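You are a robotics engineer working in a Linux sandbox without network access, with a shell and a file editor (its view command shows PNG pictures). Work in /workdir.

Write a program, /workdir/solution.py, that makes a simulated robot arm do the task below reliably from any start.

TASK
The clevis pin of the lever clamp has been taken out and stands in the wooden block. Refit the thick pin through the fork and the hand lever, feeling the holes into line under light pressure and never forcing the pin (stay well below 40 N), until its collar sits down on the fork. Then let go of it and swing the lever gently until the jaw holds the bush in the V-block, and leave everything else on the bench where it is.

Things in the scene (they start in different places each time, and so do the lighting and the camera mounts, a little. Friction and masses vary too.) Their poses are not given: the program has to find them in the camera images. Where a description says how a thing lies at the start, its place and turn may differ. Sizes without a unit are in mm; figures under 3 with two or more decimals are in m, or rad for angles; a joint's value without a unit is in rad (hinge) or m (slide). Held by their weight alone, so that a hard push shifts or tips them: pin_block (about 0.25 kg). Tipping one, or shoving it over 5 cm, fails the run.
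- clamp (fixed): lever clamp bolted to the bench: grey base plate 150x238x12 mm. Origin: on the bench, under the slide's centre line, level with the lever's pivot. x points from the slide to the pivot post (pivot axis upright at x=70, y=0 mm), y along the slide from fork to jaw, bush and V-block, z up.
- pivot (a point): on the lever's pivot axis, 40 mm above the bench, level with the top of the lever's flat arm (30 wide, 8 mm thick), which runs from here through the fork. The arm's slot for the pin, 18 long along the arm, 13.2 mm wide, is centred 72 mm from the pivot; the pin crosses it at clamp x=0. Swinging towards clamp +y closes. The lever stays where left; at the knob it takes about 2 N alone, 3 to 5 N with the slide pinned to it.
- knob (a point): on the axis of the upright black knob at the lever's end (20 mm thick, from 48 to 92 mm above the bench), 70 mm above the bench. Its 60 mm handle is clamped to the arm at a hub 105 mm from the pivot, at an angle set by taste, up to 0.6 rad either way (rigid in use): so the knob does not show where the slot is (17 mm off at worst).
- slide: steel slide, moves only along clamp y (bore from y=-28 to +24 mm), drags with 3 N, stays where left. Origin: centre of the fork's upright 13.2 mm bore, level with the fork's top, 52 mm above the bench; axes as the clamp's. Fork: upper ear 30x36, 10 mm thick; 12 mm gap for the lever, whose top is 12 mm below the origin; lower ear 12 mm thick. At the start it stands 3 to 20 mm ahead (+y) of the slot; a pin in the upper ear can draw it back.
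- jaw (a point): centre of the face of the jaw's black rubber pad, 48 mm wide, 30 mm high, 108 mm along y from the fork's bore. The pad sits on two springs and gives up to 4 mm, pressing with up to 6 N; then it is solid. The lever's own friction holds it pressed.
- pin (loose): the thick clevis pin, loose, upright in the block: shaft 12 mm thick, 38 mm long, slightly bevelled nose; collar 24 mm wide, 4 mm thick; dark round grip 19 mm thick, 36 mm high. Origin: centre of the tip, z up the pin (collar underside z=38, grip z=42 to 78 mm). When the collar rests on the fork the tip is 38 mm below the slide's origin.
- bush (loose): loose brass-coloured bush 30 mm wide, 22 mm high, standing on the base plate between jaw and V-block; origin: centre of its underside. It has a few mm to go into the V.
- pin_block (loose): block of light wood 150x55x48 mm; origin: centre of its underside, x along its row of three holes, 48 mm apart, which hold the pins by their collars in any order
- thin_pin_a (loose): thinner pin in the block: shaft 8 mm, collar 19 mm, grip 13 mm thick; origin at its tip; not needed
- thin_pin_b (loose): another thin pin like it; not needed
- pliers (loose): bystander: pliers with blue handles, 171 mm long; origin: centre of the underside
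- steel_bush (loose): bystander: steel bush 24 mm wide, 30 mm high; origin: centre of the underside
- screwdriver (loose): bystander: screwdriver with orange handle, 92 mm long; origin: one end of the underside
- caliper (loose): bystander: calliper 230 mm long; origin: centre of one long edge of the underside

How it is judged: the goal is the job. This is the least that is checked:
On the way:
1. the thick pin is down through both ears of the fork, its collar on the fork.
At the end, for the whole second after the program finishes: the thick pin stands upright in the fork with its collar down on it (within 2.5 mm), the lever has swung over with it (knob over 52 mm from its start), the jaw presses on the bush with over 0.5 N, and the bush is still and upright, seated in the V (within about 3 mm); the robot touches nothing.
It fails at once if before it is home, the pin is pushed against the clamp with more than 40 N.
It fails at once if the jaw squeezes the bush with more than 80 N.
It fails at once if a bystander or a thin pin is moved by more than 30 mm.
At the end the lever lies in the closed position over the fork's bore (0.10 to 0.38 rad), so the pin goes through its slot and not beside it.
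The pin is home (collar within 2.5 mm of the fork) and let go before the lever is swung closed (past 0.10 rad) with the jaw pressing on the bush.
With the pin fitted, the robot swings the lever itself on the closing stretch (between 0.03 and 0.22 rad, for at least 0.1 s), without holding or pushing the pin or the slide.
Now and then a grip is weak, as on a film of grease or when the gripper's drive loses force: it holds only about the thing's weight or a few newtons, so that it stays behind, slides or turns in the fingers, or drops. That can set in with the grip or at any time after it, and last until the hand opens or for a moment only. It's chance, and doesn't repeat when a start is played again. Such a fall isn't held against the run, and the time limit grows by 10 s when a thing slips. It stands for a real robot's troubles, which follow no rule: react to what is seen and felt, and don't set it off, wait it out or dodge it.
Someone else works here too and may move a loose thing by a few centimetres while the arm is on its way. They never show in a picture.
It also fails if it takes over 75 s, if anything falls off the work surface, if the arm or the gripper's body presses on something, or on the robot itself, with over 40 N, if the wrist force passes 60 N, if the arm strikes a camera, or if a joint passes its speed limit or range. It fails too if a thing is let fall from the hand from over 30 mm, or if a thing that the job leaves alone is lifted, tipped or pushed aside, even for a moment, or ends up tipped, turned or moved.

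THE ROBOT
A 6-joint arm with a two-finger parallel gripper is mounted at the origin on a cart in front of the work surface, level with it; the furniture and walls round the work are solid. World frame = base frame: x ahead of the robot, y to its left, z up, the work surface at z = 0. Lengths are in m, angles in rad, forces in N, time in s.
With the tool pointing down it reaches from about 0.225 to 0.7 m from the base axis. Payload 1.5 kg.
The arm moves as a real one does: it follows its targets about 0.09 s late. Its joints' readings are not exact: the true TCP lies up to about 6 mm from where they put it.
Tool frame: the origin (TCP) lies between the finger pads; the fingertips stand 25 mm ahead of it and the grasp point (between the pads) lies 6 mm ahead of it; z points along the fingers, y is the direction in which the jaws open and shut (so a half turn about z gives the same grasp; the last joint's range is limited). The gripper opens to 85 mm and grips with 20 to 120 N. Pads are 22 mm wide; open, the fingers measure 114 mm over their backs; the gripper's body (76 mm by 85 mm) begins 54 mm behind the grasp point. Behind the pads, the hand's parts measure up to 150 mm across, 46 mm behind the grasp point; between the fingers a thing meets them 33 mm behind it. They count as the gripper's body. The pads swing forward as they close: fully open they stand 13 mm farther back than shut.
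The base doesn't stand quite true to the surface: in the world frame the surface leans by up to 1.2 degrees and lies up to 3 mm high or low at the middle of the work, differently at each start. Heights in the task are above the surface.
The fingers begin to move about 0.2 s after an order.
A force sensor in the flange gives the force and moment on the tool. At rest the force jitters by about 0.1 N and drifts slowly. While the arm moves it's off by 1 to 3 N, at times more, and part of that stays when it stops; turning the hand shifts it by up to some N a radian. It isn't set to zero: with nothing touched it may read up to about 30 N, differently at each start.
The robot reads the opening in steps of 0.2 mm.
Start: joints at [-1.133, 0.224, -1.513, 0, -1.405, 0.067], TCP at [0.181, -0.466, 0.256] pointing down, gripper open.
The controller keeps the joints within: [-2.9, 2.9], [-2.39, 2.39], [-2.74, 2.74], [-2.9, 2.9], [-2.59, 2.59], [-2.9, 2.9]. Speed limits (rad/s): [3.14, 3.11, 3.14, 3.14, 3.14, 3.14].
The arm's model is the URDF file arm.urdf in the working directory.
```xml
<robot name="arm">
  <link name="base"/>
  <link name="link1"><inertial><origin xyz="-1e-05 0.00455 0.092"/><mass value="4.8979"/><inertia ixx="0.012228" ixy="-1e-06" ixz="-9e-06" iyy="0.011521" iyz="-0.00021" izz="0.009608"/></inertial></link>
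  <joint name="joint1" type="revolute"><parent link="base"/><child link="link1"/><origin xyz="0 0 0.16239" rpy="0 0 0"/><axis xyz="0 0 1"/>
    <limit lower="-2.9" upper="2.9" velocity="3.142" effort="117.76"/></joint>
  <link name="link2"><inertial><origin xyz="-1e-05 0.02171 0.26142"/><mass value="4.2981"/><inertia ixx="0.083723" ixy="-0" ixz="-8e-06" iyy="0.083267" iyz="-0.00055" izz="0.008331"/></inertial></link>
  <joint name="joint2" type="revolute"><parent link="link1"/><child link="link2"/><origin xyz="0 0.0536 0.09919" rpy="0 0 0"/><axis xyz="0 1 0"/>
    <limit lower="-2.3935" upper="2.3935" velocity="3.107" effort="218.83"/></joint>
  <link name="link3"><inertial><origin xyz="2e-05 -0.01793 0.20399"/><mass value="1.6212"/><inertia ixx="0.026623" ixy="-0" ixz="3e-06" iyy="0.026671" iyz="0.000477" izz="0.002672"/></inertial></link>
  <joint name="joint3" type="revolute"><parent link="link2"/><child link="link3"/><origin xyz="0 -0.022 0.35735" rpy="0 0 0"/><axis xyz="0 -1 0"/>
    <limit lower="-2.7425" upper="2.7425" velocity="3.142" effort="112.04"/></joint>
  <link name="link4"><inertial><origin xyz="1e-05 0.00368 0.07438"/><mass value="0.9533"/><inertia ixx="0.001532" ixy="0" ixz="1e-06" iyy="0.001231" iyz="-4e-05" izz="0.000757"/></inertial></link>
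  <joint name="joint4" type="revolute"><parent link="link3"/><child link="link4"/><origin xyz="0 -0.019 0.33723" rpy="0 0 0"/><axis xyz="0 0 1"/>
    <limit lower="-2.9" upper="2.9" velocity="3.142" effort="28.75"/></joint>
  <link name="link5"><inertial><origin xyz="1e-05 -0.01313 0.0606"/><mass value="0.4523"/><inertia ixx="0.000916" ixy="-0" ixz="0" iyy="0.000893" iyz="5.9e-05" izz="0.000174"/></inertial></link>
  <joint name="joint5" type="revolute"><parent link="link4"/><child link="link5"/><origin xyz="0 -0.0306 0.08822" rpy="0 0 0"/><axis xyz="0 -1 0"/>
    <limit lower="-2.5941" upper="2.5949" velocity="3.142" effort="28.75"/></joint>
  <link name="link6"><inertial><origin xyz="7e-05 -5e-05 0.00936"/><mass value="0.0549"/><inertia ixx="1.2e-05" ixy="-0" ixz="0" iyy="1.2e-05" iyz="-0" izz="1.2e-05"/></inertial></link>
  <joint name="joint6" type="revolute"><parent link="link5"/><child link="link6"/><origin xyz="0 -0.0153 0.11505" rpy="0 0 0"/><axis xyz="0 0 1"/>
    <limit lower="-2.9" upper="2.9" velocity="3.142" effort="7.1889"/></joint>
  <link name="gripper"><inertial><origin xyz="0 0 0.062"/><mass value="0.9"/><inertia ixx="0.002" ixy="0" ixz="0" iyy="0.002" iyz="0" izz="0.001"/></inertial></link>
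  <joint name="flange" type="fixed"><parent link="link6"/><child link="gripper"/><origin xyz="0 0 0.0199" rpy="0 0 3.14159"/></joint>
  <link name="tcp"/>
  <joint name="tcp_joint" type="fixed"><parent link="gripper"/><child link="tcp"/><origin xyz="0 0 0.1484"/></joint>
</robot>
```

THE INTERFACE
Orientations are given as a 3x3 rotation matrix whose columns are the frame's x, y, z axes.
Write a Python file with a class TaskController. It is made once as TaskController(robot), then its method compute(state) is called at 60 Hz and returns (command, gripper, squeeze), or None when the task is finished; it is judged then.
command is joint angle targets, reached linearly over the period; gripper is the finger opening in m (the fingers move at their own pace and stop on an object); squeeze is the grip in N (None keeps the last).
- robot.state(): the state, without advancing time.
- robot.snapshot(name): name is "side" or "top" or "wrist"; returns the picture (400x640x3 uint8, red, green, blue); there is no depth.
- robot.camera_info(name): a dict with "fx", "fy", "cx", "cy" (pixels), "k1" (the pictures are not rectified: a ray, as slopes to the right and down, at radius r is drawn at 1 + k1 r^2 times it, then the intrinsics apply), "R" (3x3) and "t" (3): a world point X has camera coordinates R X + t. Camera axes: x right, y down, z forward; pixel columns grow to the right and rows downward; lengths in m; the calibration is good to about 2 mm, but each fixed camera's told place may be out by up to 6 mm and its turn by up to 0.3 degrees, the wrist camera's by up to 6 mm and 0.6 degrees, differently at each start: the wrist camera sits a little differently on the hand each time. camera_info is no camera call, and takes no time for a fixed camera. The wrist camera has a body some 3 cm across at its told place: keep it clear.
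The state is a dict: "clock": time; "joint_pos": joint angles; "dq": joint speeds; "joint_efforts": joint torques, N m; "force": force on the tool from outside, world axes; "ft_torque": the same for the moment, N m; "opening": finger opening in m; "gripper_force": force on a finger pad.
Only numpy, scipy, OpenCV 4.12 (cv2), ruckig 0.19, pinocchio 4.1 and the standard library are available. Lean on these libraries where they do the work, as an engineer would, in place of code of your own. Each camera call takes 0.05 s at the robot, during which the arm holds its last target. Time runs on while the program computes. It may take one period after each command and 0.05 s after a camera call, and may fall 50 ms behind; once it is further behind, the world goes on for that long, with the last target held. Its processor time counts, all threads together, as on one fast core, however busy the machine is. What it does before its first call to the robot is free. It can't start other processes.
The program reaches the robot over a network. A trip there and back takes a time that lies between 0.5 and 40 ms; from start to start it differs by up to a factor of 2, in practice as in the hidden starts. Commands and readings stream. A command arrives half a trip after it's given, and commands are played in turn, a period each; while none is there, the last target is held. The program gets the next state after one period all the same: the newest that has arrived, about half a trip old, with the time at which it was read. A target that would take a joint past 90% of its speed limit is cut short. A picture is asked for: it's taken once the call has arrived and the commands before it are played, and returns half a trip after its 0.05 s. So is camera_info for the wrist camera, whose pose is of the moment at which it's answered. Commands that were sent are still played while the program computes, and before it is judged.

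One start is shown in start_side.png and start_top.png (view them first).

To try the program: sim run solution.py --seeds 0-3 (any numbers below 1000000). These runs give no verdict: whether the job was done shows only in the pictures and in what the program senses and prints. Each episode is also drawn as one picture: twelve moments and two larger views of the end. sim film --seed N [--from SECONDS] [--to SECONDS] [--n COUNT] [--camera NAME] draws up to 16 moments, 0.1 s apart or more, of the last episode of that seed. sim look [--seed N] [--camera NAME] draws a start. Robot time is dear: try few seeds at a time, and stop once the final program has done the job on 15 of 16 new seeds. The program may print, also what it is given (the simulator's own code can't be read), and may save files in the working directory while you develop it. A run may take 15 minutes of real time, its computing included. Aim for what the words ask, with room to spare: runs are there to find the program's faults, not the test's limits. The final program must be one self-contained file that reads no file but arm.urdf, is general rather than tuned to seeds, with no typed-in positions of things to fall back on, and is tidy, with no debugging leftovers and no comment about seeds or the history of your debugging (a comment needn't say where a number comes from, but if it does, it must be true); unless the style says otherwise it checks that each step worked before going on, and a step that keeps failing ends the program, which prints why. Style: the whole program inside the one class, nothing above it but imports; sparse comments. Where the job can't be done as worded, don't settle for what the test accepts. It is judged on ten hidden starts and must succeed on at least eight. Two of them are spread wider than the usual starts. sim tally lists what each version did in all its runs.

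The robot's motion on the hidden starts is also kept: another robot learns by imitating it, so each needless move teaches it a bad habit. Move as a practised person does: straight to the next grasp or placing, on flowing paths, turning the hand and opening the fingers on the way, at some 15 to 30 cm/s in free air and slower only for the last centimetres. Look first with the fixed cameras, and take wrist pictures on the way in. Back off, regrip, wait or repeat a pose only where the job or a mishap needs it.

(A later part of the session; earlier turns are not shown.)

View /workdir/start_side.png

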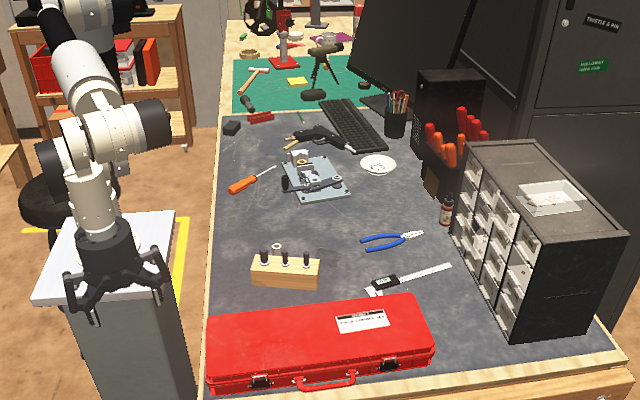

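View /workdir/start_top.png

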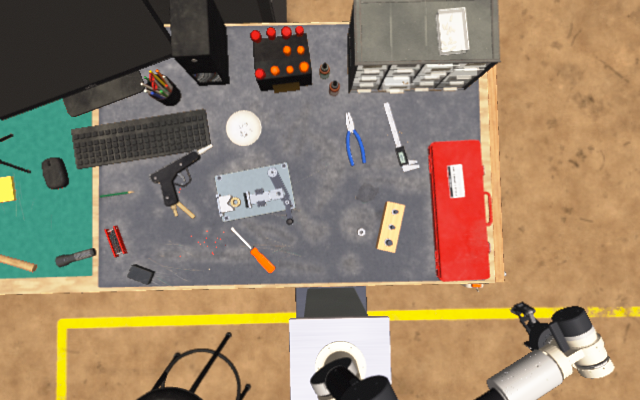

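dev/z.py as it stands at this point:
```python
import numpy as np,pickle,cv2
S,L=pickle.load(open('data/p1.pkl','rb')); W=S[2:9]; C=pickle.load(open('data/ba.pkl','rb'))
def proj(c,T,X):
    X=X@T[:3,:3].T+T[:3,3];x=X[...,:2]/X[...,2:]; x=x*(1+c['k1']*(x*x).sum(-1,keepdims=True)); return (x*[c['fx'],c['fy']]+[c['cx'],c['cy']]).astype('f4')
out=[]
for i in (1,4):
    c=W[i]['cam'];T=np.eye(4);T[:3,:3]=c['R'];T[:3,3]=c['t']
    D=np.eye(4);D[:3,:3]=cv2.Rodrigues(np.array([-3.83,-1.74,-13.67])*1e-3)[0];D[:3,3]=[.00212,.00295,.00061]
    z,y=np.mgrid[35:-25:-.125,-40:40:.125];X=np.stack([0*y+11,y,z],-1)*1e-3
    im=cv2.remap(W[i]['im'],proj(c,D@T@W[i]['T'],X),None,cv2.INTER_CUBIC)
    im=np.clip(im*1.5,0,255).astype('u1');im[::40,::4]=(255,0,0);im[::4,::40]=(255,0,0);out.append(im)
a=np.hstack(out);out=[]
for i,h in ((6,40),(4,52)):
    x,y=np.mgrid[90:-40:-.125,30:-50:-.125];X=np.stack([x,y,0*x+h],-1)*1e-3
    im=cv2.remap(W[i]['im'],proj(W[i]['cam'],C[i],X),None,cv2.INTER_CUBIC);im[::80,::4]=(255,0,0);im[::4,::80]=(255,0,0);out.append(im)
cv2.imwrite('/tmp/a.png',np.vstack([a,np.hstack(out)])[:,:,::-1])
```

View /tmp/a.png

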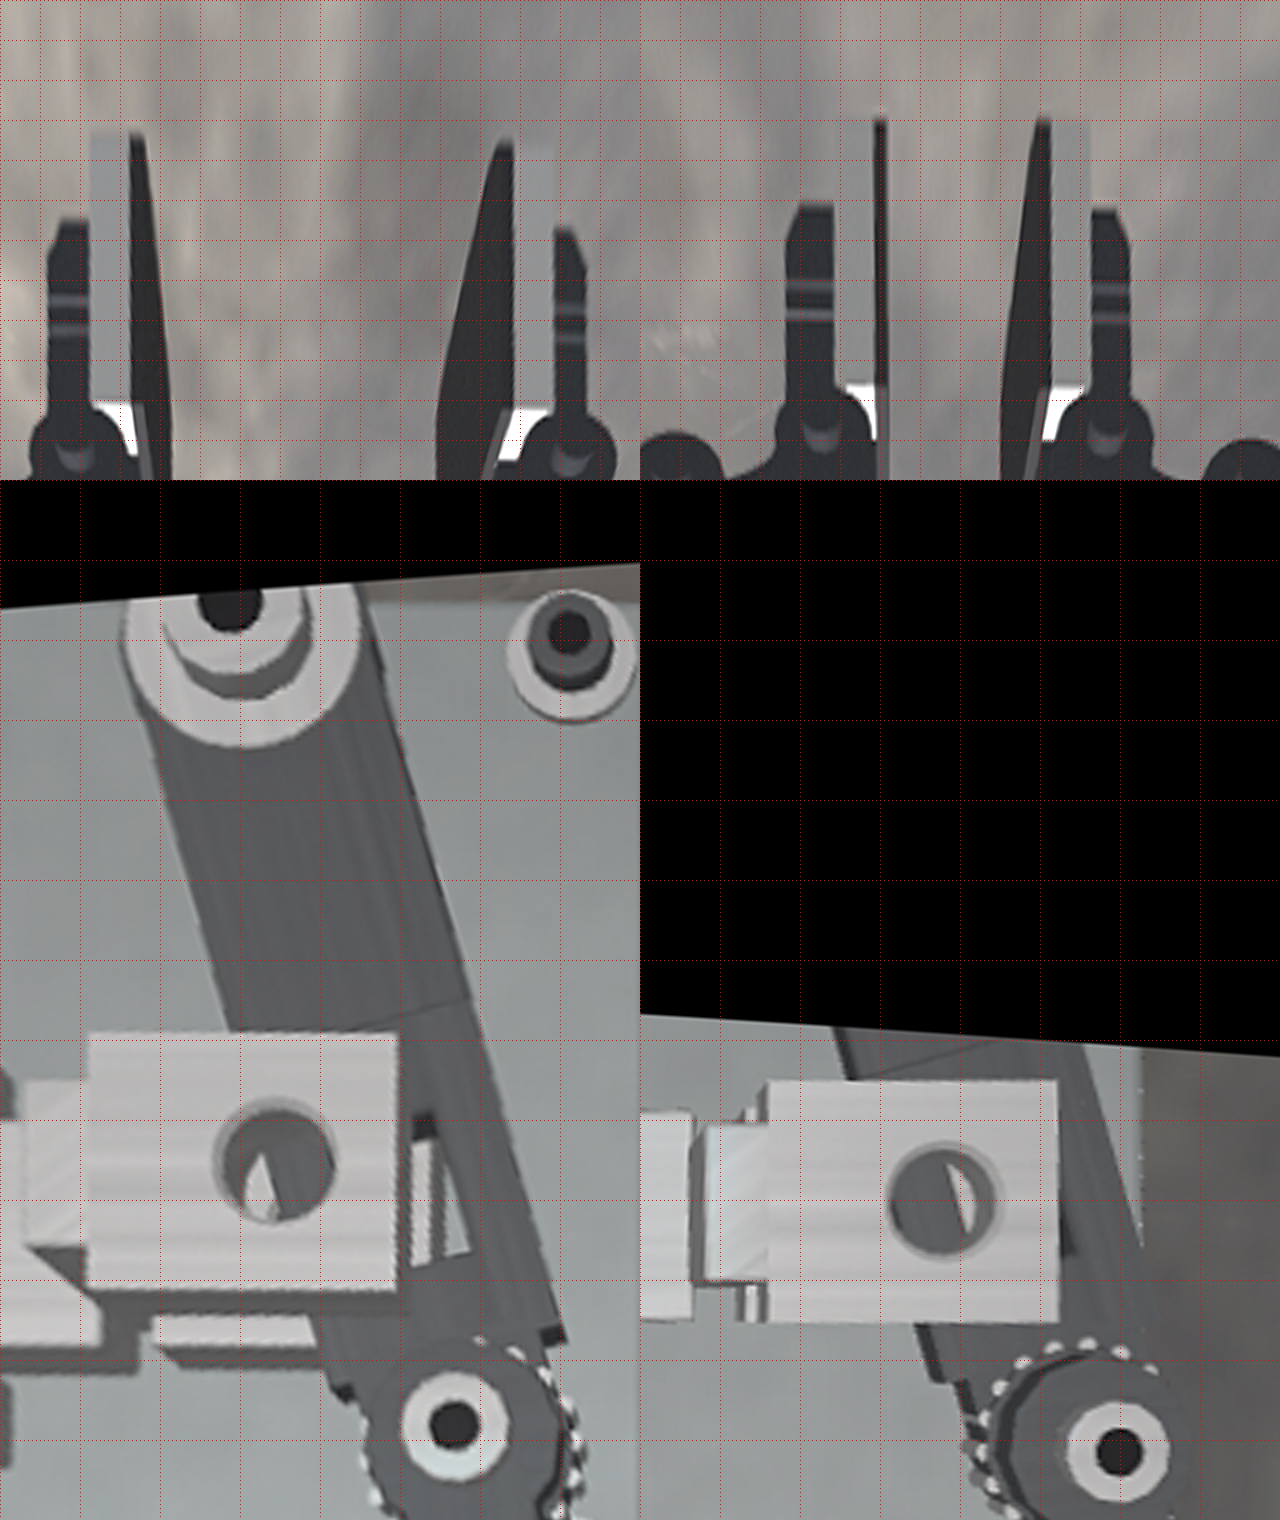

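```bash
cd /workdir; cat > dev/vis.py <<'E'
    # ---------------------------------------------------------------- geometry

    @staticmethod
    def pose(x=0.0, y=0.0, z=0.0, yaw=0.0):
        c, s = np.cos(yaw), np.sin(yaw)
        return np.array([[c, -s, 0, x], [s, c, 0, y], [0, 0, 1, z], [0, 0, 0, 1.0]])

    @staticmethod
    def nudge(v):
        """Transform from a shift v[:3] and a rotation vector v[3:6]."""
        return pin.SE3(pin.exp3(np.array(v[3:6], float)), np.array(v[:3], float)).homogeneous

    @staticmethod
    def apply(T, points):
        return np.asarray(points) @ T[:3, :3].T + T[:3, 3]

    @staticmethod
    def heading(T):
        return np.arctan2(T[1, 0], T[0, 0])

    # ------------------------------------------------------------- edge models
    # Made from sizes in mm. Each row is a point, the edge's direction and the
    # colour that is stronger on its left.

    @staticmethod
    def line(a, b, colour, step=3.0):
        a, b = np.array(a, float), np.array(b, float)
        length = np.linalg.norm(b - a)
        n = max(2, round(length / step))
        points = a + (np.arange(n)[:, None] + 0.5) / n * (b - a)
        return np.c_[points / 1000, np.tile(np.r_[(b - a) / length, colour], (n, 1))]

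    def outline(self, corners, z, colour, step=3.0):
        return np.vstack([self.line((*a, z), (*b, z), colour, step) for a, b in zip(corners, corners[1:])])

    def rectangle(self, x0, x1, y0, y1, z, colour, step=3.0):
        return self.outline([(x0, y0), (x1, y0), (x1, y1), (x0, y1), (x0, y0)], z, colour, step)

    @staticmethod
    def arc(r, z, colour, start=0.0, span=2 * np.pi, at=(0, 0), step=2.0):
        n = max(2, round(r * span / step))
        a = start + (np.arange(n) + 0.5) / n * span
        c, s, one = np.cos(a), np.sin(a), np.ones(n)
        return np.c_[np.c_[at[0] + r * c, at[1] + r * s, z * one] / 1000, -s, c, 0 * one, np.outer(one, colour)]

    def cylinder(self, r, z0, z1, colour, eye):
        """Outline of an upright cylinder seen from eye: near foot, sides, far top."""
        towards = np.arctan2(eye[1], eye[0])
        half = np.arccos(min(0.999, r / 1000 / np.hypot(*eye[:2])))
        left, right = (r * np.array([np.cos(a), np.sin(a)]) for a in (towards + half, towards - half))
        return (self.arc(r, z0, colour, towards - half, 2 * half),
                np.vstack([self.line((*left, z0), (*left, z1), colour), self.line((*right, z1), (*right, z0), colour)]),
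                self.arc(r, z1, colour, towards + half, 2 * (np.pi - half)))

    @staticmethod
    def behind(points, eye, r, z0, z1):
        """Which points an upright cylinder at the origin hides from eye."""
        slope = (eye[:2] - points[:, :2]) / (eye[2] - points[:, 2:])
        nearest = -(points[:, :2] * slope).sum(1) / ((slope ** 2).sum(1) + 1e-9)
        rise = np.clip(nearest, np.maximum(z0 / 1000 - points[:, 2], 0), z1 / 1000 - points[:, 2])
        return (np.linalg.norm(points[:, :2] + slope * rise[:, None], axis=1) < r / 1000) & (rise >= 0)

    def behind_pin(self, points, eye):
        return np.any([self.behind(points, eye, r + 1.5, z0, z1)
                       for r, z0, z1 in ((6, 0, 38), (12, 38, 42), (9.5, 42, 78))], axis=0)

    def pad_edges(self, side):
        """One finger pad, from the middle of its face's leading edge."""
        light, back = side * self.LIGHT, -self.PAD_LENGTH
        return np.vstack([
            self.line((11, side * 1.5, back + 1), (11, side * 1.5, -2), light, 2),
            self.line((11, side * 6.5, -13), (11, side * 6.5, back + 4), light, 2),
            self.line((11, side * 5.0, back), (11, side * 2.0, back), light, 0.4),
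            self.line((9, 0, 0), (-10, 0, 0), light, 1.5),
            self.line((-11, 0, -2), (-11, 0, -22), light, 2)])

    def standing_pin_edges(self, eye, collar=11.9, grip=9.4):
        """A pin in the block: the collar and grip against the wood and each other."""
        rim = np.vstack(self.cylinder(collar, 38, 42, -self.WOOD, eye))
        rim = rim[~self.behind(rim[:, :3], eye, grip + 1, 42, 78)]
        return np.vstack([rim, *self.cylinder(grip, 42, 76.5, -self.LIGHT, eye)])

    def clamp_edges(self, eye, lever_eye, knob_eye):
        """Edges of the base, the slide, the lever and the knob, each in its own frame."""
        light, dark = self.LIGHT, -self.LIGHT
        base = [self.rectangle(-53, 97, -50, 188, 10.5, light, 12),
                self.cylinder(13.8, 40, 41.5, light, eye - (0.07, 0, 0))[0] + np.r_[0.07, np.zeros(8)],
                self.arc(4, 46, dark, at=(70, 0)),
                self.outline([(-24, 141), (-18, 141), (-2, 156)], 52, light),
                self.outline([(2, 156), (18, 141), (24, 141)], 52, light)]
        for x0, x1 in ((-27.5, -10.5), (10.5, 27.5)):
            base.append(self.rectangle(x0, x1, 40, 66, 33.5, dark))
        slide = [self.outline([(-15, 20), (-15, -14), (15, -14), (15, 20)], 52, light, 2),
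                 self.arc(6.7, 51.5, dark)]
        lever = [self.line((-12, 15, 32 if lever_eye[1] > 0.015 else 40), (-50, 15, 32 if lever_eye[1] > 0.015 else 40), dark),
                 self.line((-60, -15, 32 if lever_eye[1] < -0.015 else 40), (-12, -15, 32 if lever_eye[1] < -0.015 else 40), dark),
                 self.arc(6.2, 53.6, light, at=(-105, 0)), self.arc(2.9, 53.6, dark, at=(-105, 0))]
        knob = self.cylinder(9.9, 50, 88, dark, knob_eye)
        return [np.vstack(part) for part in (base, slide, lever, knob)]

    def clamp_frames(self, base, slide, lever, handle):
        arm = base @ self.pose(self.PIVOT, yaw=-lever)
        return [base, base @ self.pose(y=slide), arm, arm @ self.pose(-0.105, yaw=-handle) @ self.pose(-0.06)]

    # ------------------------------------------------------------------ vision

    @staticmethod
    def pixels(view, points):
        slope = points[..., :2] / points[..., 2:]
        slope = slope * (1 + view.k1 * (slope ** 2).sum(-1, keepdims=True))
        return slope * view.focal + view.centre

    @staticmethod
    def sample(image, uv):
        return cv2.remap(image, uv.astype(np.float32), None, cv2.INTER_LINEAR, borderMode=cv2.BORDER_REPLICATE)

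    def draw(self, view, bodies, frames):
        """Pixel positions and left-hand normals of edges; frames map each body to the camera."""
        points = np.vstack([self.apply(T, e[:, :3]) for e, T in zip(bodies, frames)])
        along = np.vstack([e[:, 3:6] @ T[:3, :3].T for e, T in zip(bodies, frames)])
        uv = self.pixels(view, points)
        t = self.pixels(view, points + 1e-4 * along) - uv
        return uv, t[:, ::-1] * (1, -1) / (np.linalg.norm(t, axis=1, keepdims=True) + 1e-12)

    def in_sight(self, view, edges, frame):
        """The edges that lie in the picture and clear of the gripper."""
        uv = np.rint(self.pixels(view, self.apply(frame, edges[:, :3]))).astype(int)
        u, v = np.clip(uv, 0, np.array(view.clear.shape[::-1]) - 1).T
        return edges[view.clear[v, u] > 0]

    def sweep(self, view, bodies, frames, x, offsets):
        """Grid search: x moved by those offsets {index: values} that put the model on most edges."""
        uv, normal = self.draw(view, bodies, frames(x))
        colours = np.vstack(bodies)[:, 6:]
        grid = np.array(np.meshgrid(*offsets.values())).reshape(len(offsets), -1).T
        unit = np.eye(len(x))[list(offsets)]
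        rates = [(self.draw(view, bodies, frames(x + 1e-3 * e))[0] - uv).ravel() * 1e3 for e in unit]
        where = (np.c_[grid, np.ones(len(grid))].astype(np.float32)
                 @ np.array([*rates, uv.ravel()], np.float32)).reshape(len(grid), -1, 2)
        slopes = self.sample(view.slopes, where)
        weights = (normal * np.sign(colours.sum(1, keepdims=True))).astype(np.float32)
        response = slopes[..., 0] * weights[:, 0] + slopes[..., 1] * weights[:, 1]
        return x + grid[np.clip(response, 0, 6).sum(1).argmax()] @ unit

    def fit(self, view, bodies, frames, x, sigma, reaches=(6, 3, 2), prior=None):
        """Robust fit of x to the picture's edges. Also gives each body's share of edges that match."""
        x, sigma = np.array(x, float), np.array(sigma, float)
        prior = x.copy() if prior is None else prior
        colours = np.vstack(bodies)[:, 6:]
        rows = np.arange(len(colours))
        for reach in reaches:
            uv, normal = self.draw(view, bodies, frames(x))
            steps = np.arange(-reach - 1, reach + 1.25, 0.5)
            profile = np.einsum("nkc,nc->nk", self.sample(view.image, uv[:, None] + steps[:, None] * normal[:, None]), colours)
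            rise = profile[:, 2:] - profile[:, :-2]
            best = (rise * (1 - 0.5 * (steps[1:-1] / (reach + 1)) ** 2))[:, 1:-1].argmax(1) + 1
            before, peak, after = (rise[rows, best + k] for k in (-1, 0, 1))
            error = steps[best + 1] + np.clip(0.25 * (after - before) / np.maximum(2 * peak - before - after, 1e-6), -0.5, 0.5)
            trust = np.clip((peak - 3) / 12, 0, 1)
            J = np.array([((self.draw(view, bodies, frames(x + 0.01 * e))[0] - uv) * normal).sum(1) * 100
                          for e in np.diag(sigma)]).T
            move = np.zeros(len(x))
            for scale in np.geomspace(reach, max(0.4, reach / 5), 5):
                w = trust / (1 + ((error - J @ move) / scale) ** 2) ** 2 / 0.5 ** 2
                move = np.linalg.solve(J.T @ (w[:, None] * J) + np.eye(len(x)), J.T @ (w * error) + (prior - x) / sigma)
            x = x + move * sigma
        good = (np.abs(error - J @ move) < 1.0) & (trust > 0.2)
        return x, [part.sum() / max(len(part), 6) for part in np.split(good, np.cumsum([len(b) for b in bodies])[:-1])]

    def plan_view(self, view, colour, z, low, high, step):
        """One colour of the picture resampled on the plane at height z; rows run along world x."""
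        x, y = np.meshgrid(np.arange(low[0], high[0], step), np.arange(low[1], high[1], step), indexing="ij")
        uv = self.pixels(view, self.apply(view.from_world, np.dstack([x, y, np.full_like(x, z)])))
        return self.sample(view.image, uv) @ colour.astype(np.float32)

    def match(self, view, colour, z, patches, low, high, yaws, step):
        """Best planar pose of a pattern of rectangles (x0, x1, y0, y1 in mm, shade), and its score."""
        corners = np.array(patches)[:, :4]
        radius = np.hypot(np.abs(corners[:, :2]).max(), np.abs(corners[:, 2:]).max()) / 1000 + step
        half = int(radius / step) + 1
        low, high = np.array(low) - half * step, np.array(high) + half * step
        plan = cv2.GaussianBlur(self.plan_view(view, colour, z, low, high, step), (0, 0), 0.7)
        mid = round(half * step * 1000)
        pattern = np.zeros((2 * mid + 1,) * 2, np.float32)
        for x0, x1, y0, y1, shade in patches:
            pattern[mid + x0:mid + x1 + 1, mid + y0:mid + y1 + 1] = shade
        pattern = cv2.GaussianBlur(cv2.resize(pattern, (2 * half + 1,) * 2, interpolation=cv2.INTER_AREA), (0, 0), 0.7)
        found = []
        for yaw in yaws:
            turned = cv2.warpAffine(pattern, cv2.getRotationMatrix2D((half, half), np.degrees(yaw), 1), pattern.shape)
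            _, score, _, (col, row) = cv2.minMaxLoc(cv2.matchTemplate(plan, turned, cv2.TM_CCOEFF_NORMED))
            found.append((score, *(low + (np.array([row, col]) + half) * step), yaw))
        score, x, y, yaw = max(found)
        return self.pose(x, y, 0, yaw), score
E
cat > dev/t1.py <<'E'
import numpy as np,pickle,cv2,time,pinocchio as pin
from types import SimpleNamespace as NS
cv2.setNumThreads(1)
np.set_printoptions(precision=2,suppress=True,linewidth=200)
exec('class V:\n    LIGHT=np.ones(3)/3\n    WOOD=np.array([.5,0,-.5])\n    PIVOT=.07\n    PAD_LENGTH=33.5\n'+open('dev/vis.py').read())
v=V()
S,L=pickle.load(open('data/p1.pkl','rb')); W=S[2:9]; C=pickle.load(open('data/ba.pkl','rb'))
def mk(im,c):
    T=np.eye(4);T[:3,:3]=c['R'];T[:3,3]=c['t']
    cl=np.zeros((400,640),'u1');cl[4:250,4:-4]=1;cl[4:300,4:240]=1;cl[4:300,440:-4]=1
    return NS(image=im.astype('f4'),k1=c['k1'],focal=np.array([c['fx'],c['fy']]),centre=np.array([c['cx'],c['cy']]),from_world=T,clear=cl)
def show(view,b,f):
    im=cv2.resize(view.image.astype('u1')[:,:,::-1],None,fx=2,fy=2,interpolation=cv2.INTER_CUBIC)
    uv,n=v.draw(view,b,f)
    for p in uv*2+.5: cv2.circle(im,tuple(np.rint(p*16).astype(int).tolist()),16,(0,0,255),-1,cv2.LINE_AA,4)
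    return im
if __name__=='__main__':
  ims=[]
  for i in (0,1,3,4,5,6):
    view=mk(W[i]['im'],W[i]['cam']); t=time.time()
    fr=lambda x:v.clamp_frames(C[i]@v.nudge(x),*x[6:]);x=np.r_[np.zeros(6),-.008,-.28,.15];F=fr(x)
    b=v.clamp_edges(*[np.linalg.inv(F[k])[:3,3] for k in (0,2,3)]);b=[v.in_sight(view,e,T) for e,T in zip(b,F)]
    x,q=v.fit(view,b,fr,x,[.005]*3+[.02]*3+[.005,.05,.1]);print(i,x*1e3,np.array(q),time.time()-t)
    # pads
    M=view.from_world@W[i]['T'];o=W[i]['st']['opening']
    def pf(x):
        h=(o+x[6])/2;z=.0205+np.sqrt(.0575**2-(h-.0055)**2)-.0572
        return [M@v.nudge(x)@v.pose(0,s*h,z) for s in (1,-1)]
    pb=[v.pad_edges(s) for s in (1,-1)]
    y,q=v.fit(view,pb,pf,np.r_[0,.003,np.zeros(5)],[.004]*3+[.006]*3+[.0002],(8,4,2,2));print('   pads',y*1e3,np.array(q))
    ims.append(show(view,b+pb,fr(x)+pf(y)))
  cv2.imwrite('/tmp/a.png',np.vstack([ims[0],ims[3]]))
  P=[(-75,75,-119,119,1),(-37,-7,-95,30,2.2),(-48,4,-103,-83,0)]
  CL=[(-75,75,-119,119,1),(-62,40,-98,-68,-.2),(34,62,-83,-55,2),(-37,-7,-92,20,2.2),(-49,-33,-29,-3,-.2),(-11,5,-29,-3,-.2),(-46,2,26,33,-.5),(-46,2,75,112,2.5)]
  BL=[(-75,75,-27,27,1)]+[(x-9,x+9,-9,9,0) for x in (-48,0,48)]
  ims=[]
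  for i in range(48):
    view=mk(cv2.imread(f'data/top/{i}.png')[:,:,::-1],S[0]['cam']);t=time.time()
    A,a=v.match(view,v.LIGHT,.02,CL,(.3,-.3),(.68,.36),np.arange(-np.pi,np.pi,np.pi/18),.006);t1=time.time()
    B,b=v.match(view,np.array([0,1.,-1]),.048,BL,(.28,-.4),(.7,.4),np.arange(-np.pi/2,np.pi/2,np.pi/18),.006);t2=time.time()
    e=[v.rectangle(-75,75,-119,119,10,v.LIGHT,10)];f=lambda x:[view.from_world@A@v.pose(x[0],x[1],0,x[2])]
    x,q=v.fit(view,e,f,np.zeros(3),[.01,.01,.1],(4,2,2))
    e2=[v.rectangle(-75,75,-27.5,27.5,48,v.WOOD,6)];f2=lambda x:[view.from_world@B@v.pose(x[0],x[1],0,x[2])]
    x2,q2=v.fit(view,e2,f2,np.zeros(3),[.01,.01,.1],(4,2,2))
    print(i,np.array([a,b,q[0],q2[0],v.heading(A),v.heading(B),t1-t,t2-t1]),x*1e3,x2*1e3)
E
python3 dev/t1.py
```

View /tmp/a.png

```text
0 [   0.19   -0.15    1.29   12.54   -2.45   -3.36   -7.46 -276.73  142.79] [0.81 0.99 0.98 0.58] 0.0248260498046875
   pads [ 2.13  3.01 -1.23 -6.39 -1.63  7.67  0.03] [0.15 0.15]
1 [  -2.2    -1.73    1.78  -27.28   42.64   14.85   -8.91 -295.76  181.75] [0.73 1.   0.88 0.42] 0.02105259895324707
   pads [ 6.44  1.58 -8.89  1.33  0.13 -4.09  0.05] [0.24 0.24]
3 [   0.16   -0.26    0.69    0.17   -7.64    0.82   -7.54 -274.75  144.89] [0.89 0.99 1.   0.63] 0.023647546768188477
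   pads [ 5.02  4.21 -6.56  2.31  0.22  0.52  0.09] [0.28 0.19]
4 [   0.2    -0.5     1.01   -5.75   -9.1     2.57   -7.6  -275.19  143.47] [0.84 1.   1.   0.51] 0.022523164749145508
   pads [ 5.03  4.19 -6.56  2.41  0.19  0.88  0.09] [0.28 0.19]
5 [  -0.79   -0.32    1.13   -6.01    8.18   -1.22   -8.   -282.12  150.  ] [0.76 0.67 0.85 0.  ] 0.020656824111938477
   pads [ 2.05  4.75 -1.5   2.23 -0.22 -0.08  0.06] [0.19 0.2 ]
6 [  -0.24   -0.19    0.97   18.99   -2.46    0.32   -6.83 -269.01  147.51] [0.76 0.97 0.98 0.72] 0.023522138595581055
   pads [  7.78   2.07 -11.78   5.67   0.28  -3.74   0.13] [0.3 0.2]
0 [ 0.89  0.97  0.96  0.6  -0.    0.35  0.04  0.02] [ 0.1   3.14 50.85] [-1.75 -0.95 36.33]
1 [0.91 0.96 0.94 0.54 0.35 0.   0.02 0.01] [  0.44  -2.17 -57.3 ] [-4.08  1.17 22.29]
2 [ 0.88  0.95  0.87  0.59 -0.17  0.17  0.04  0.02] [ -2.61   1.61 -35.39] [-1.02 -0.08 24.48]
3 [ 0.89  0.95  0.87  0.91 -0.    0.35  0.02  0.01] [-0.52  0.68 60.21] [ 2.95 -0.93 68.04]
4 [ 0.9   0.97  0.92  0.79 -0.17  0.17  0.02  0.01] [ -2.65  -0.44 -47.29] [ -2.12  -2.98 -40.97]
5 [ 0.84  0.97  0.83  0.94 -0.17  0.35  0.02  0.01] [ 0.49  2.35 66.8 ] [-0.17 -1.68 24.21]
6 [ 0.87  0.95  0.88  0.88 -0.   -0.17  0.02  0.01] [  1.42  -2.37 -96.28] [-2.04 -3.45 57.09]
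7 [ 0.88  0.96  0.9   0.84 -0.17 -0.17  0.02  0.01] [-0.98 -2.23 32.41] [ -2.2   -3.75 -43.76]
8 [ 0.91  0.93  0.94  0.99  0.17 -0.17  0.02  0.01] [-1.45 -3.14 20.24] [ -1.4    1.16 -60.61]
9 [0.9  0.95 0.87 0.99 0.17 0.   0.02 0.01] [ -1.59  -0.47 -22.51] [-2.21  0.44 57.37]
10 [ 0.85  0.94  0.87  0.96 -0.17  0.17  0.02  0.01] [ -1.96   1.69 -11.82] [-1.26  2.25 47.32]
11 [ 0.89  0.96  0.99  0.63 -0.35  0.17  0.03  0.01] [ 0.94 -0.38 58.3 ] [ -0.82  -0.08 -22.68]
12 [ 0.82  0.95  0.85  0.94 -0.17  0.    0.02  0.01] [  0.53  -0.76 -51.09] [ 1.74 -1.26 77.86]
13 [ 0.9   0.97  0.91  0.9  -0.17  0.    0.02  0.01] [-0.88 -5.31 52.2 ] [ 2.48  0.42 52.11]
14 [ 0.86  0.96  0.88  0.79 -0.17 -0.17  0.02  0.01] [ 0.44 -0.93 14.4 ] [ 1.56 -0.48 45.74]
15 [ 0.68  0.96  0.87  1.   -0.35  0.17  0.02  0.01] [-2.27 -1.79 86.22] [ -1.35   1.78 -68.83]
16 [ 0.9   0.95  0.87  1.   -0.    0.17  0.02  0.01] [  0.75  -3.12 -81.45] [-1.82  2.82 69.63]
17 [ 0.75  0.96  0.9   0.82 -0.    0.52  0.02  0.01] [  1.52  -2.1  -57.49] [-0.82 -3.81  6.07]
18 [ 0.87  0.94  0.78  0.99 -0.17  0.17  0.02  0.01] [  1.43  -1.66 -71.38] [ -2.3    2.47 -49.12]
19 [0.92 0.98 0.87 1.   0.17 0.35 0.02 0.01] [-1.31  1.37 43.34] [ -0.15   0.69 -17.64]
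20 [ 0.92  0.94  0.88  1.   -0.   -0.35  0.02  0.01] [-4.61  1.88 35.11] [ -0.4   -3.04 -81.  ]
21 [ 0.75  0.93  0.87  1.   -0.17  0.    0.02  0.01] [  3.3   -2.18 -95.45] [-2.64 -0.3  -1.  ]
22 [0.69 0.98 0.87 0.65 0.17 0.17 0.02 0.01] [  5.54  -3.76 -95.41] [-1.78 -1.89  5.99]
23 [ 0.91  0.95  0.87  0.74 -0.17  0.17  0.02  0.01] [ -0.66  -0.67 -81.98] [ -1.76   0.75 -51.64]
24 [ 0.94  0.98  0.97  0.99 -0.   -0.17  0.02  0.01] [ 0.41 -3.88  1.9 ] [ -1.76   1.01 -26.64]
25 [ 0.89  0.97  0.92  0.66 -0.17  0.35  0.02  0.01] [-1.18  2.44 77.51] [ 1.54 -0.87 -8.93]
26 [0.84 0.95 0.94 0.99 0.17 0.17 0.02 0.01] [  0.89   1.99 -40.5 ] [  1.32  -2.13 -85.37]
27 [ 0.91  0.96  0.74  0.91 -0.17  0.17  0.02  0.01] [-1.82  0.45 57.36] [  1.93  -0.46 -53.45]
28 [ 0.88  0.96  0.91  0.91 -0.17  0.    0.02  0.01] [  1.68  -6.16 -77.6 ] [  1.27   0.1  -62.7 ]
29 [ 0.91  0.94  0.87  0.85 -0.17  0.    0.02  0.01] [-4.37  1.6  28.34] [ -3.    -3.49 -16.65]
30 [ 0.91  0.97  0.86  1.   -0.   -0.17  0.02  0.01] [-0.37  1.36 38.23] [ 2.2   1.31 25.13]
31 [ 0.91  0.97  0.94  1.   -0.   -0.35  0.02  0.01] [ -0.01  -1.51 -15.61] [  1.62   0.57 -41.87]
32 [ 0.89  0.97  0.96  1.   -0.17  0.17  0.02  0.01] [-0.13  2.38 72.29] [-3.06 -0.27 45.02]
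33 [ 0.9   0.96  0.9   0.97 -0.17  0.17  0.02  0.01] [-0.59  1.81 34.9 ] [ -3.04  -1.62 -57.03]
34 [ 0.9   0.97  0.92  0.97  0.17 -0.17  0.02  0.01] [  2.82  -4.94 -82.58] [-3.08  2.5   0.48]
35 [ 0.91  0.98  0.99  1.   -0.17 -0.35  0.02  0.01] [-0.21 -1.9   0.78] [  1.85   0.58 -25.87]
36 [ 0.91  0.91  0.91  0.9  -0.    0.17  0.02  0.01] [ -0.94  -4.54 -53.15] [  2.62   0.72 -80.94]
37 [0.74 0.96 0.92 0.72 0.17 0.17 0.02 0.01] [  2.09  -1.58 -66.99] [ 2.33 -0.2  54.75]
38 [0.91 0.95 0.97 0.59 0.17 0.   0.02 0.01] [  3.19  -1.85 -95.73] [-2.2  -3.33 11.87]
39 [ 0.89  0.98  0.9   0.99 -0.17  0.17  0.02  0.01] [-3.14 -1.14 72.13] [-0.28  1.45  6.6 ]
40 [ 0.91  0.97  0.87  0.5  -0.35 -0.52  0.02  0.01] [-1.11 -0.98 63.54] [-3.76  0.09  9.58]
41 [0.88 0.96 0.88 1.   0.17 0.35 0.02 0.01] [-2.99 -1.37 18.56] [ -1.98   1.25 -54.41]
42 [0.87 0.96 0.9  0.91 0.17 0.17 0.02 0.01] [ -2.8   -3.17 -85.91] [  2.59   1.62 -36.57]
43 [ 0.84  0.95  0.97  0.66  0.17 -0.52  0.02  0.01] [-2.91  4.61 53.23] [-2.46 -0.08 42.03]
44 [0.82 0.95 0.91 0.62 0.35 0.35 0.02 0.01] [  0.82  -1.29 -58.73] [  2.79   1.1  -29.97]
45 [0.88 0.88 0.83 0.97 0.17 0.35 0.02 0.01] [-0.63  0.23 24.29] [ 1.94  2.78 24.76]
46 [ 0.94  0.95  0.96  0.87 -0.17 -0.17  0.02  0.01] [-1.74 -1.7   5.61] [  1.31   0.99 -73.58]
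47 [ 0.94  0.96  0.92  0.63 -0.17  0.    0.02  0.01] [ -2.19   0.22 -28.77] [-0.67  2.01 -2.09]
```

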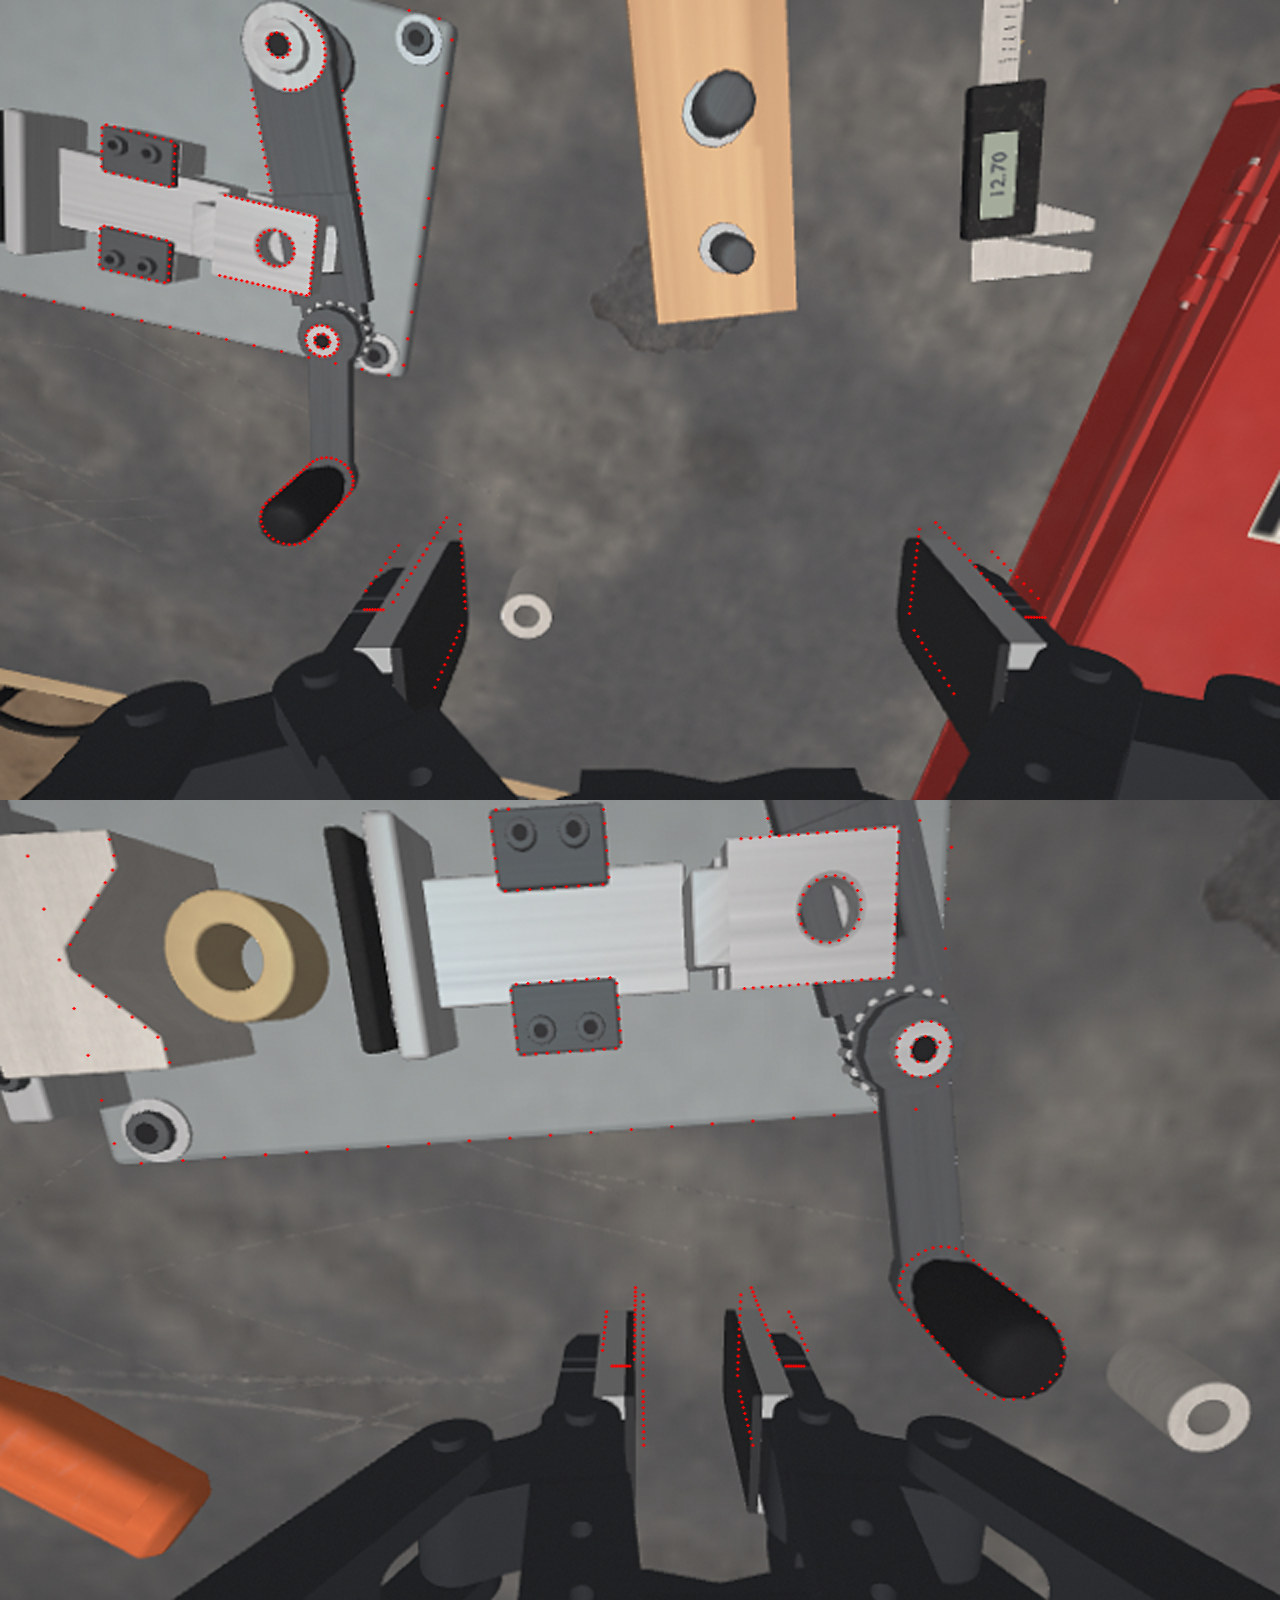

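```bash
cd /workdir; python3 - <<'E'
s=open('dev/vis.py').read()
s=s.replace("light, back = side * self.LIGHT","light, back = -side * self.LIGHT").replace("self.line((11, side * 5.0, back), (11, side * 2.0, back), light, 0.4)","self.line((11, side * 2.0, back), (11, side * 5.0, back), light, 0.4)")
open('dev/vis.py','w').write(s)
E
cat > dev/t2.py <<'E'
exec(open('dev/t1.py').read().split("if __name__")[0])
ims=[]
for i in (0,1,2,3,4,6):
    view=mk(W[i]['im'],W[i]['cam'])
    g=cv2.GaussianBlur(view.image.mean(2),(0,0),1.2);view.slopes=np.dstack([cv2.Sobel(g,-1,1,0,scale=1/8),cv2.Sobel(g,-1,0,1,scale=1/8)])
    M=view.from_world@W[i]['T'];o=W[i]['st']['opening']
    def pf(x):
        h=(o+x[6])/2;z=.0205+np.sqrt(.0575**2-(h-.0055)**2)-.0572
        return [M@v.nudge(x)@v.pose(0,s*h,z) for s in (1,-1)]
    pb=[v.pad_edges(s) for s in (1,-1)]
    y=v.sweep(view,pb,pf,np.zeros(7),{0:np.arange(-8,8.1,.8)/1e3,1:np.arange(-8,8.1,.8)/1e3,2:np.arange(-8,8.1,2)/1e3});print(y*1e3)
    y,q=v.fit(view,pb,pf,y,[.004]*3+[.006]*3+[.0002],(4,2,2),np.zeros(7));print(o,'   pads',y*1e3,np.array(q))
    ims.append(show(view,pb,pf(y))[480:760])
cv2.imwrite('/tmp/a.png',np.vstack(ims[:4]))
E
python3 dev/t2.py
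```

View /tmp/a.png

```text
[-3.2  2.4  0.   0.   0.   0.   0. ]
0.084994    pads [-3.29  2.55 -0.9   7.13 -2.17 -3.83 -0.05] [0.76 0.76]
[-4.   2.4  0.   0.   0.   0.   0. ]
0.044954    pads [-3.16  2.51 -1.26  4.63 -0.11 -3.36 -0.11] [0.76 1.  ]
[-4.   2.4  0.   0.   0.   0.   0. ]
0.044954    pads [-3.12  2.53 -1.34  4.48 -0.2  -3.32 -0.11] [0.76 1.  ]
[-3.2  2.4  0.   0.   0.   0.   0. ]
0.018928    pads [-2.69  2.49 -1.9   8.19  0.87 -4.6  -0.12] [0.85 1.  ]
[-3.2  2.4  0.   0.   0.   0.   0. ]
0.018928    pads [-2.7   2.49 -1.91  8.03  0.89 -4.57 -0.11] [0.83 1.  ]
[-3.2  2.4  0.   0.   0.   0.   0. ]
0.03003    pads [-3.    2.53 -1.39  4.63 -0.81 -1.98 -0.16] [0.78 1.  ]
```

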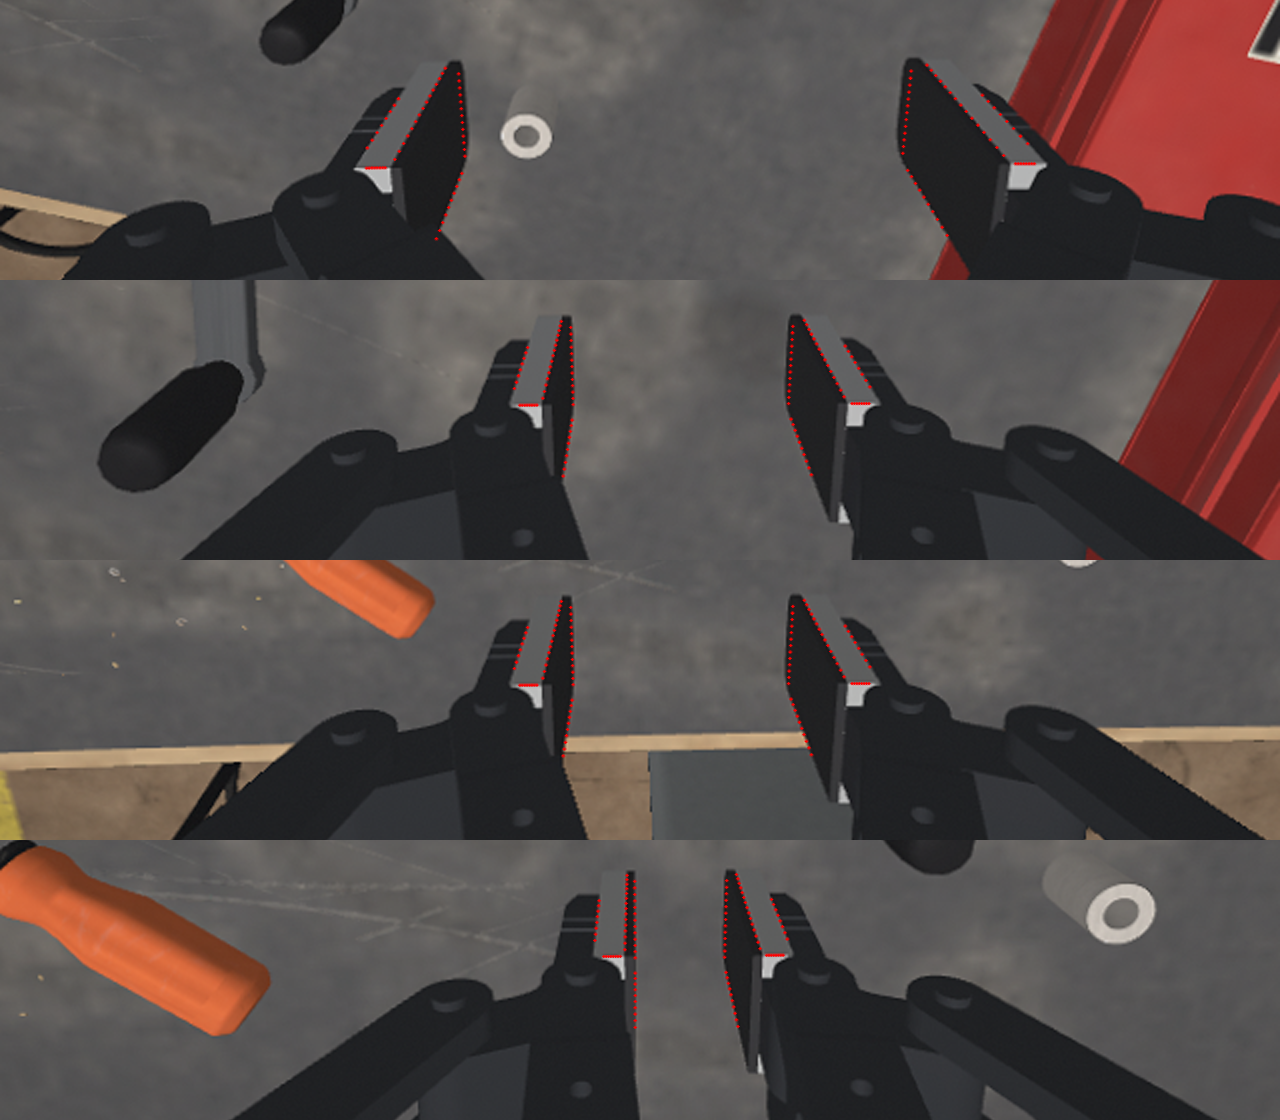

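```bash
cd /workdir; cat > dev/t3.py <<'E'
exec(open('dev/t1.py').read().split("if __name__")[0])
ims=[];v.PAD_LENGTH=37.5
for i in (0,1,2,3,4,6):
    view=mk(W[i]['im'],W[i]['cam'])
    M=view.from_world@W[i]['T'];o=W[i]['st']['opening']
    pb=[]
    for s in (1,-1):
        e=v.pad_edges(s); pb+=[e[:17][:-2],e[17:27],e[27:35],e[35:48],e[48:]]
    def pf(x):
        h=(o+x[6])/2;z=.025+np.sqrt(.0575**2-(h-.0055)**2)-.0572
        F=[]
        for s in (1,-1):
            B=M@v.nudge(x)@v.pose(0,s*h,z);F+=[B,B@v.pose(y=s*x[7]),B,B@v.pose(z=x[8]),B@v.pose(x[9])]
        return F
    y,q=v.fit(view,pb,pf,np.r_[-.0032,.0025,-.0015,np.zeros(7)],[.004]*3+[.003]*3+[.0001,.001,.003,.001],(4,2,2,2),np.zeros(10));print(o,'   pads',y*1e3,np.array(q))
    ims.append(show(view,pb,pf(y))[480:760])
cv2.imwrite('/tmp/a.png',np.vstack(ims[:4]))
E
python3 dev/t3.py
```

```text
0.084994    pads [-3.33  2.55 -1.25  6.85 -0.66 -3.88  0.    0.07 -0.28  0.05] [1. 1. 1. 1. 1. 1. 1. 1. 1. 1.]
0.044954    pads [-3.3   2.51 -1.56  5.94 -0.22 -2.87 -0.    0.06  0.09 -0.08] [1.  0.9 1.  1.  1.  1.  0.9 1.  1.  1. ]
0.044954    pads [-3.25  2.54 -1.65  5.63 -0.26 -3.03 -0.    0.05  0.02 -0.11] [1.  1.  1.  1.  1.  1.  0.9 1.  1.  1. ]
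0.018928    pads [-2.87  2.5  -2.11  4.33 -0.29 -2.79 -0.   -0.02  0.47 -0.21] [1.  0.9 1.  1.  1.  1.  0.9 1.  1.  1. ]
0.018928    pads [-2.86  2.5  -2.14  4.21 -0.27 -2.84 -0.   -0.02  0.38 -0.23] [1.  0.9 1.  1.  1.  1.  0.9 1.  1.  1. ]
0.03003    pads [-3.23  2.55 -1.49  4.64 -0.46 -1.44 -0.    0.02  0.46 -0.19] [1.  1.  1.  1.  1.  1.  0.9 1.  1.  1. ]
```

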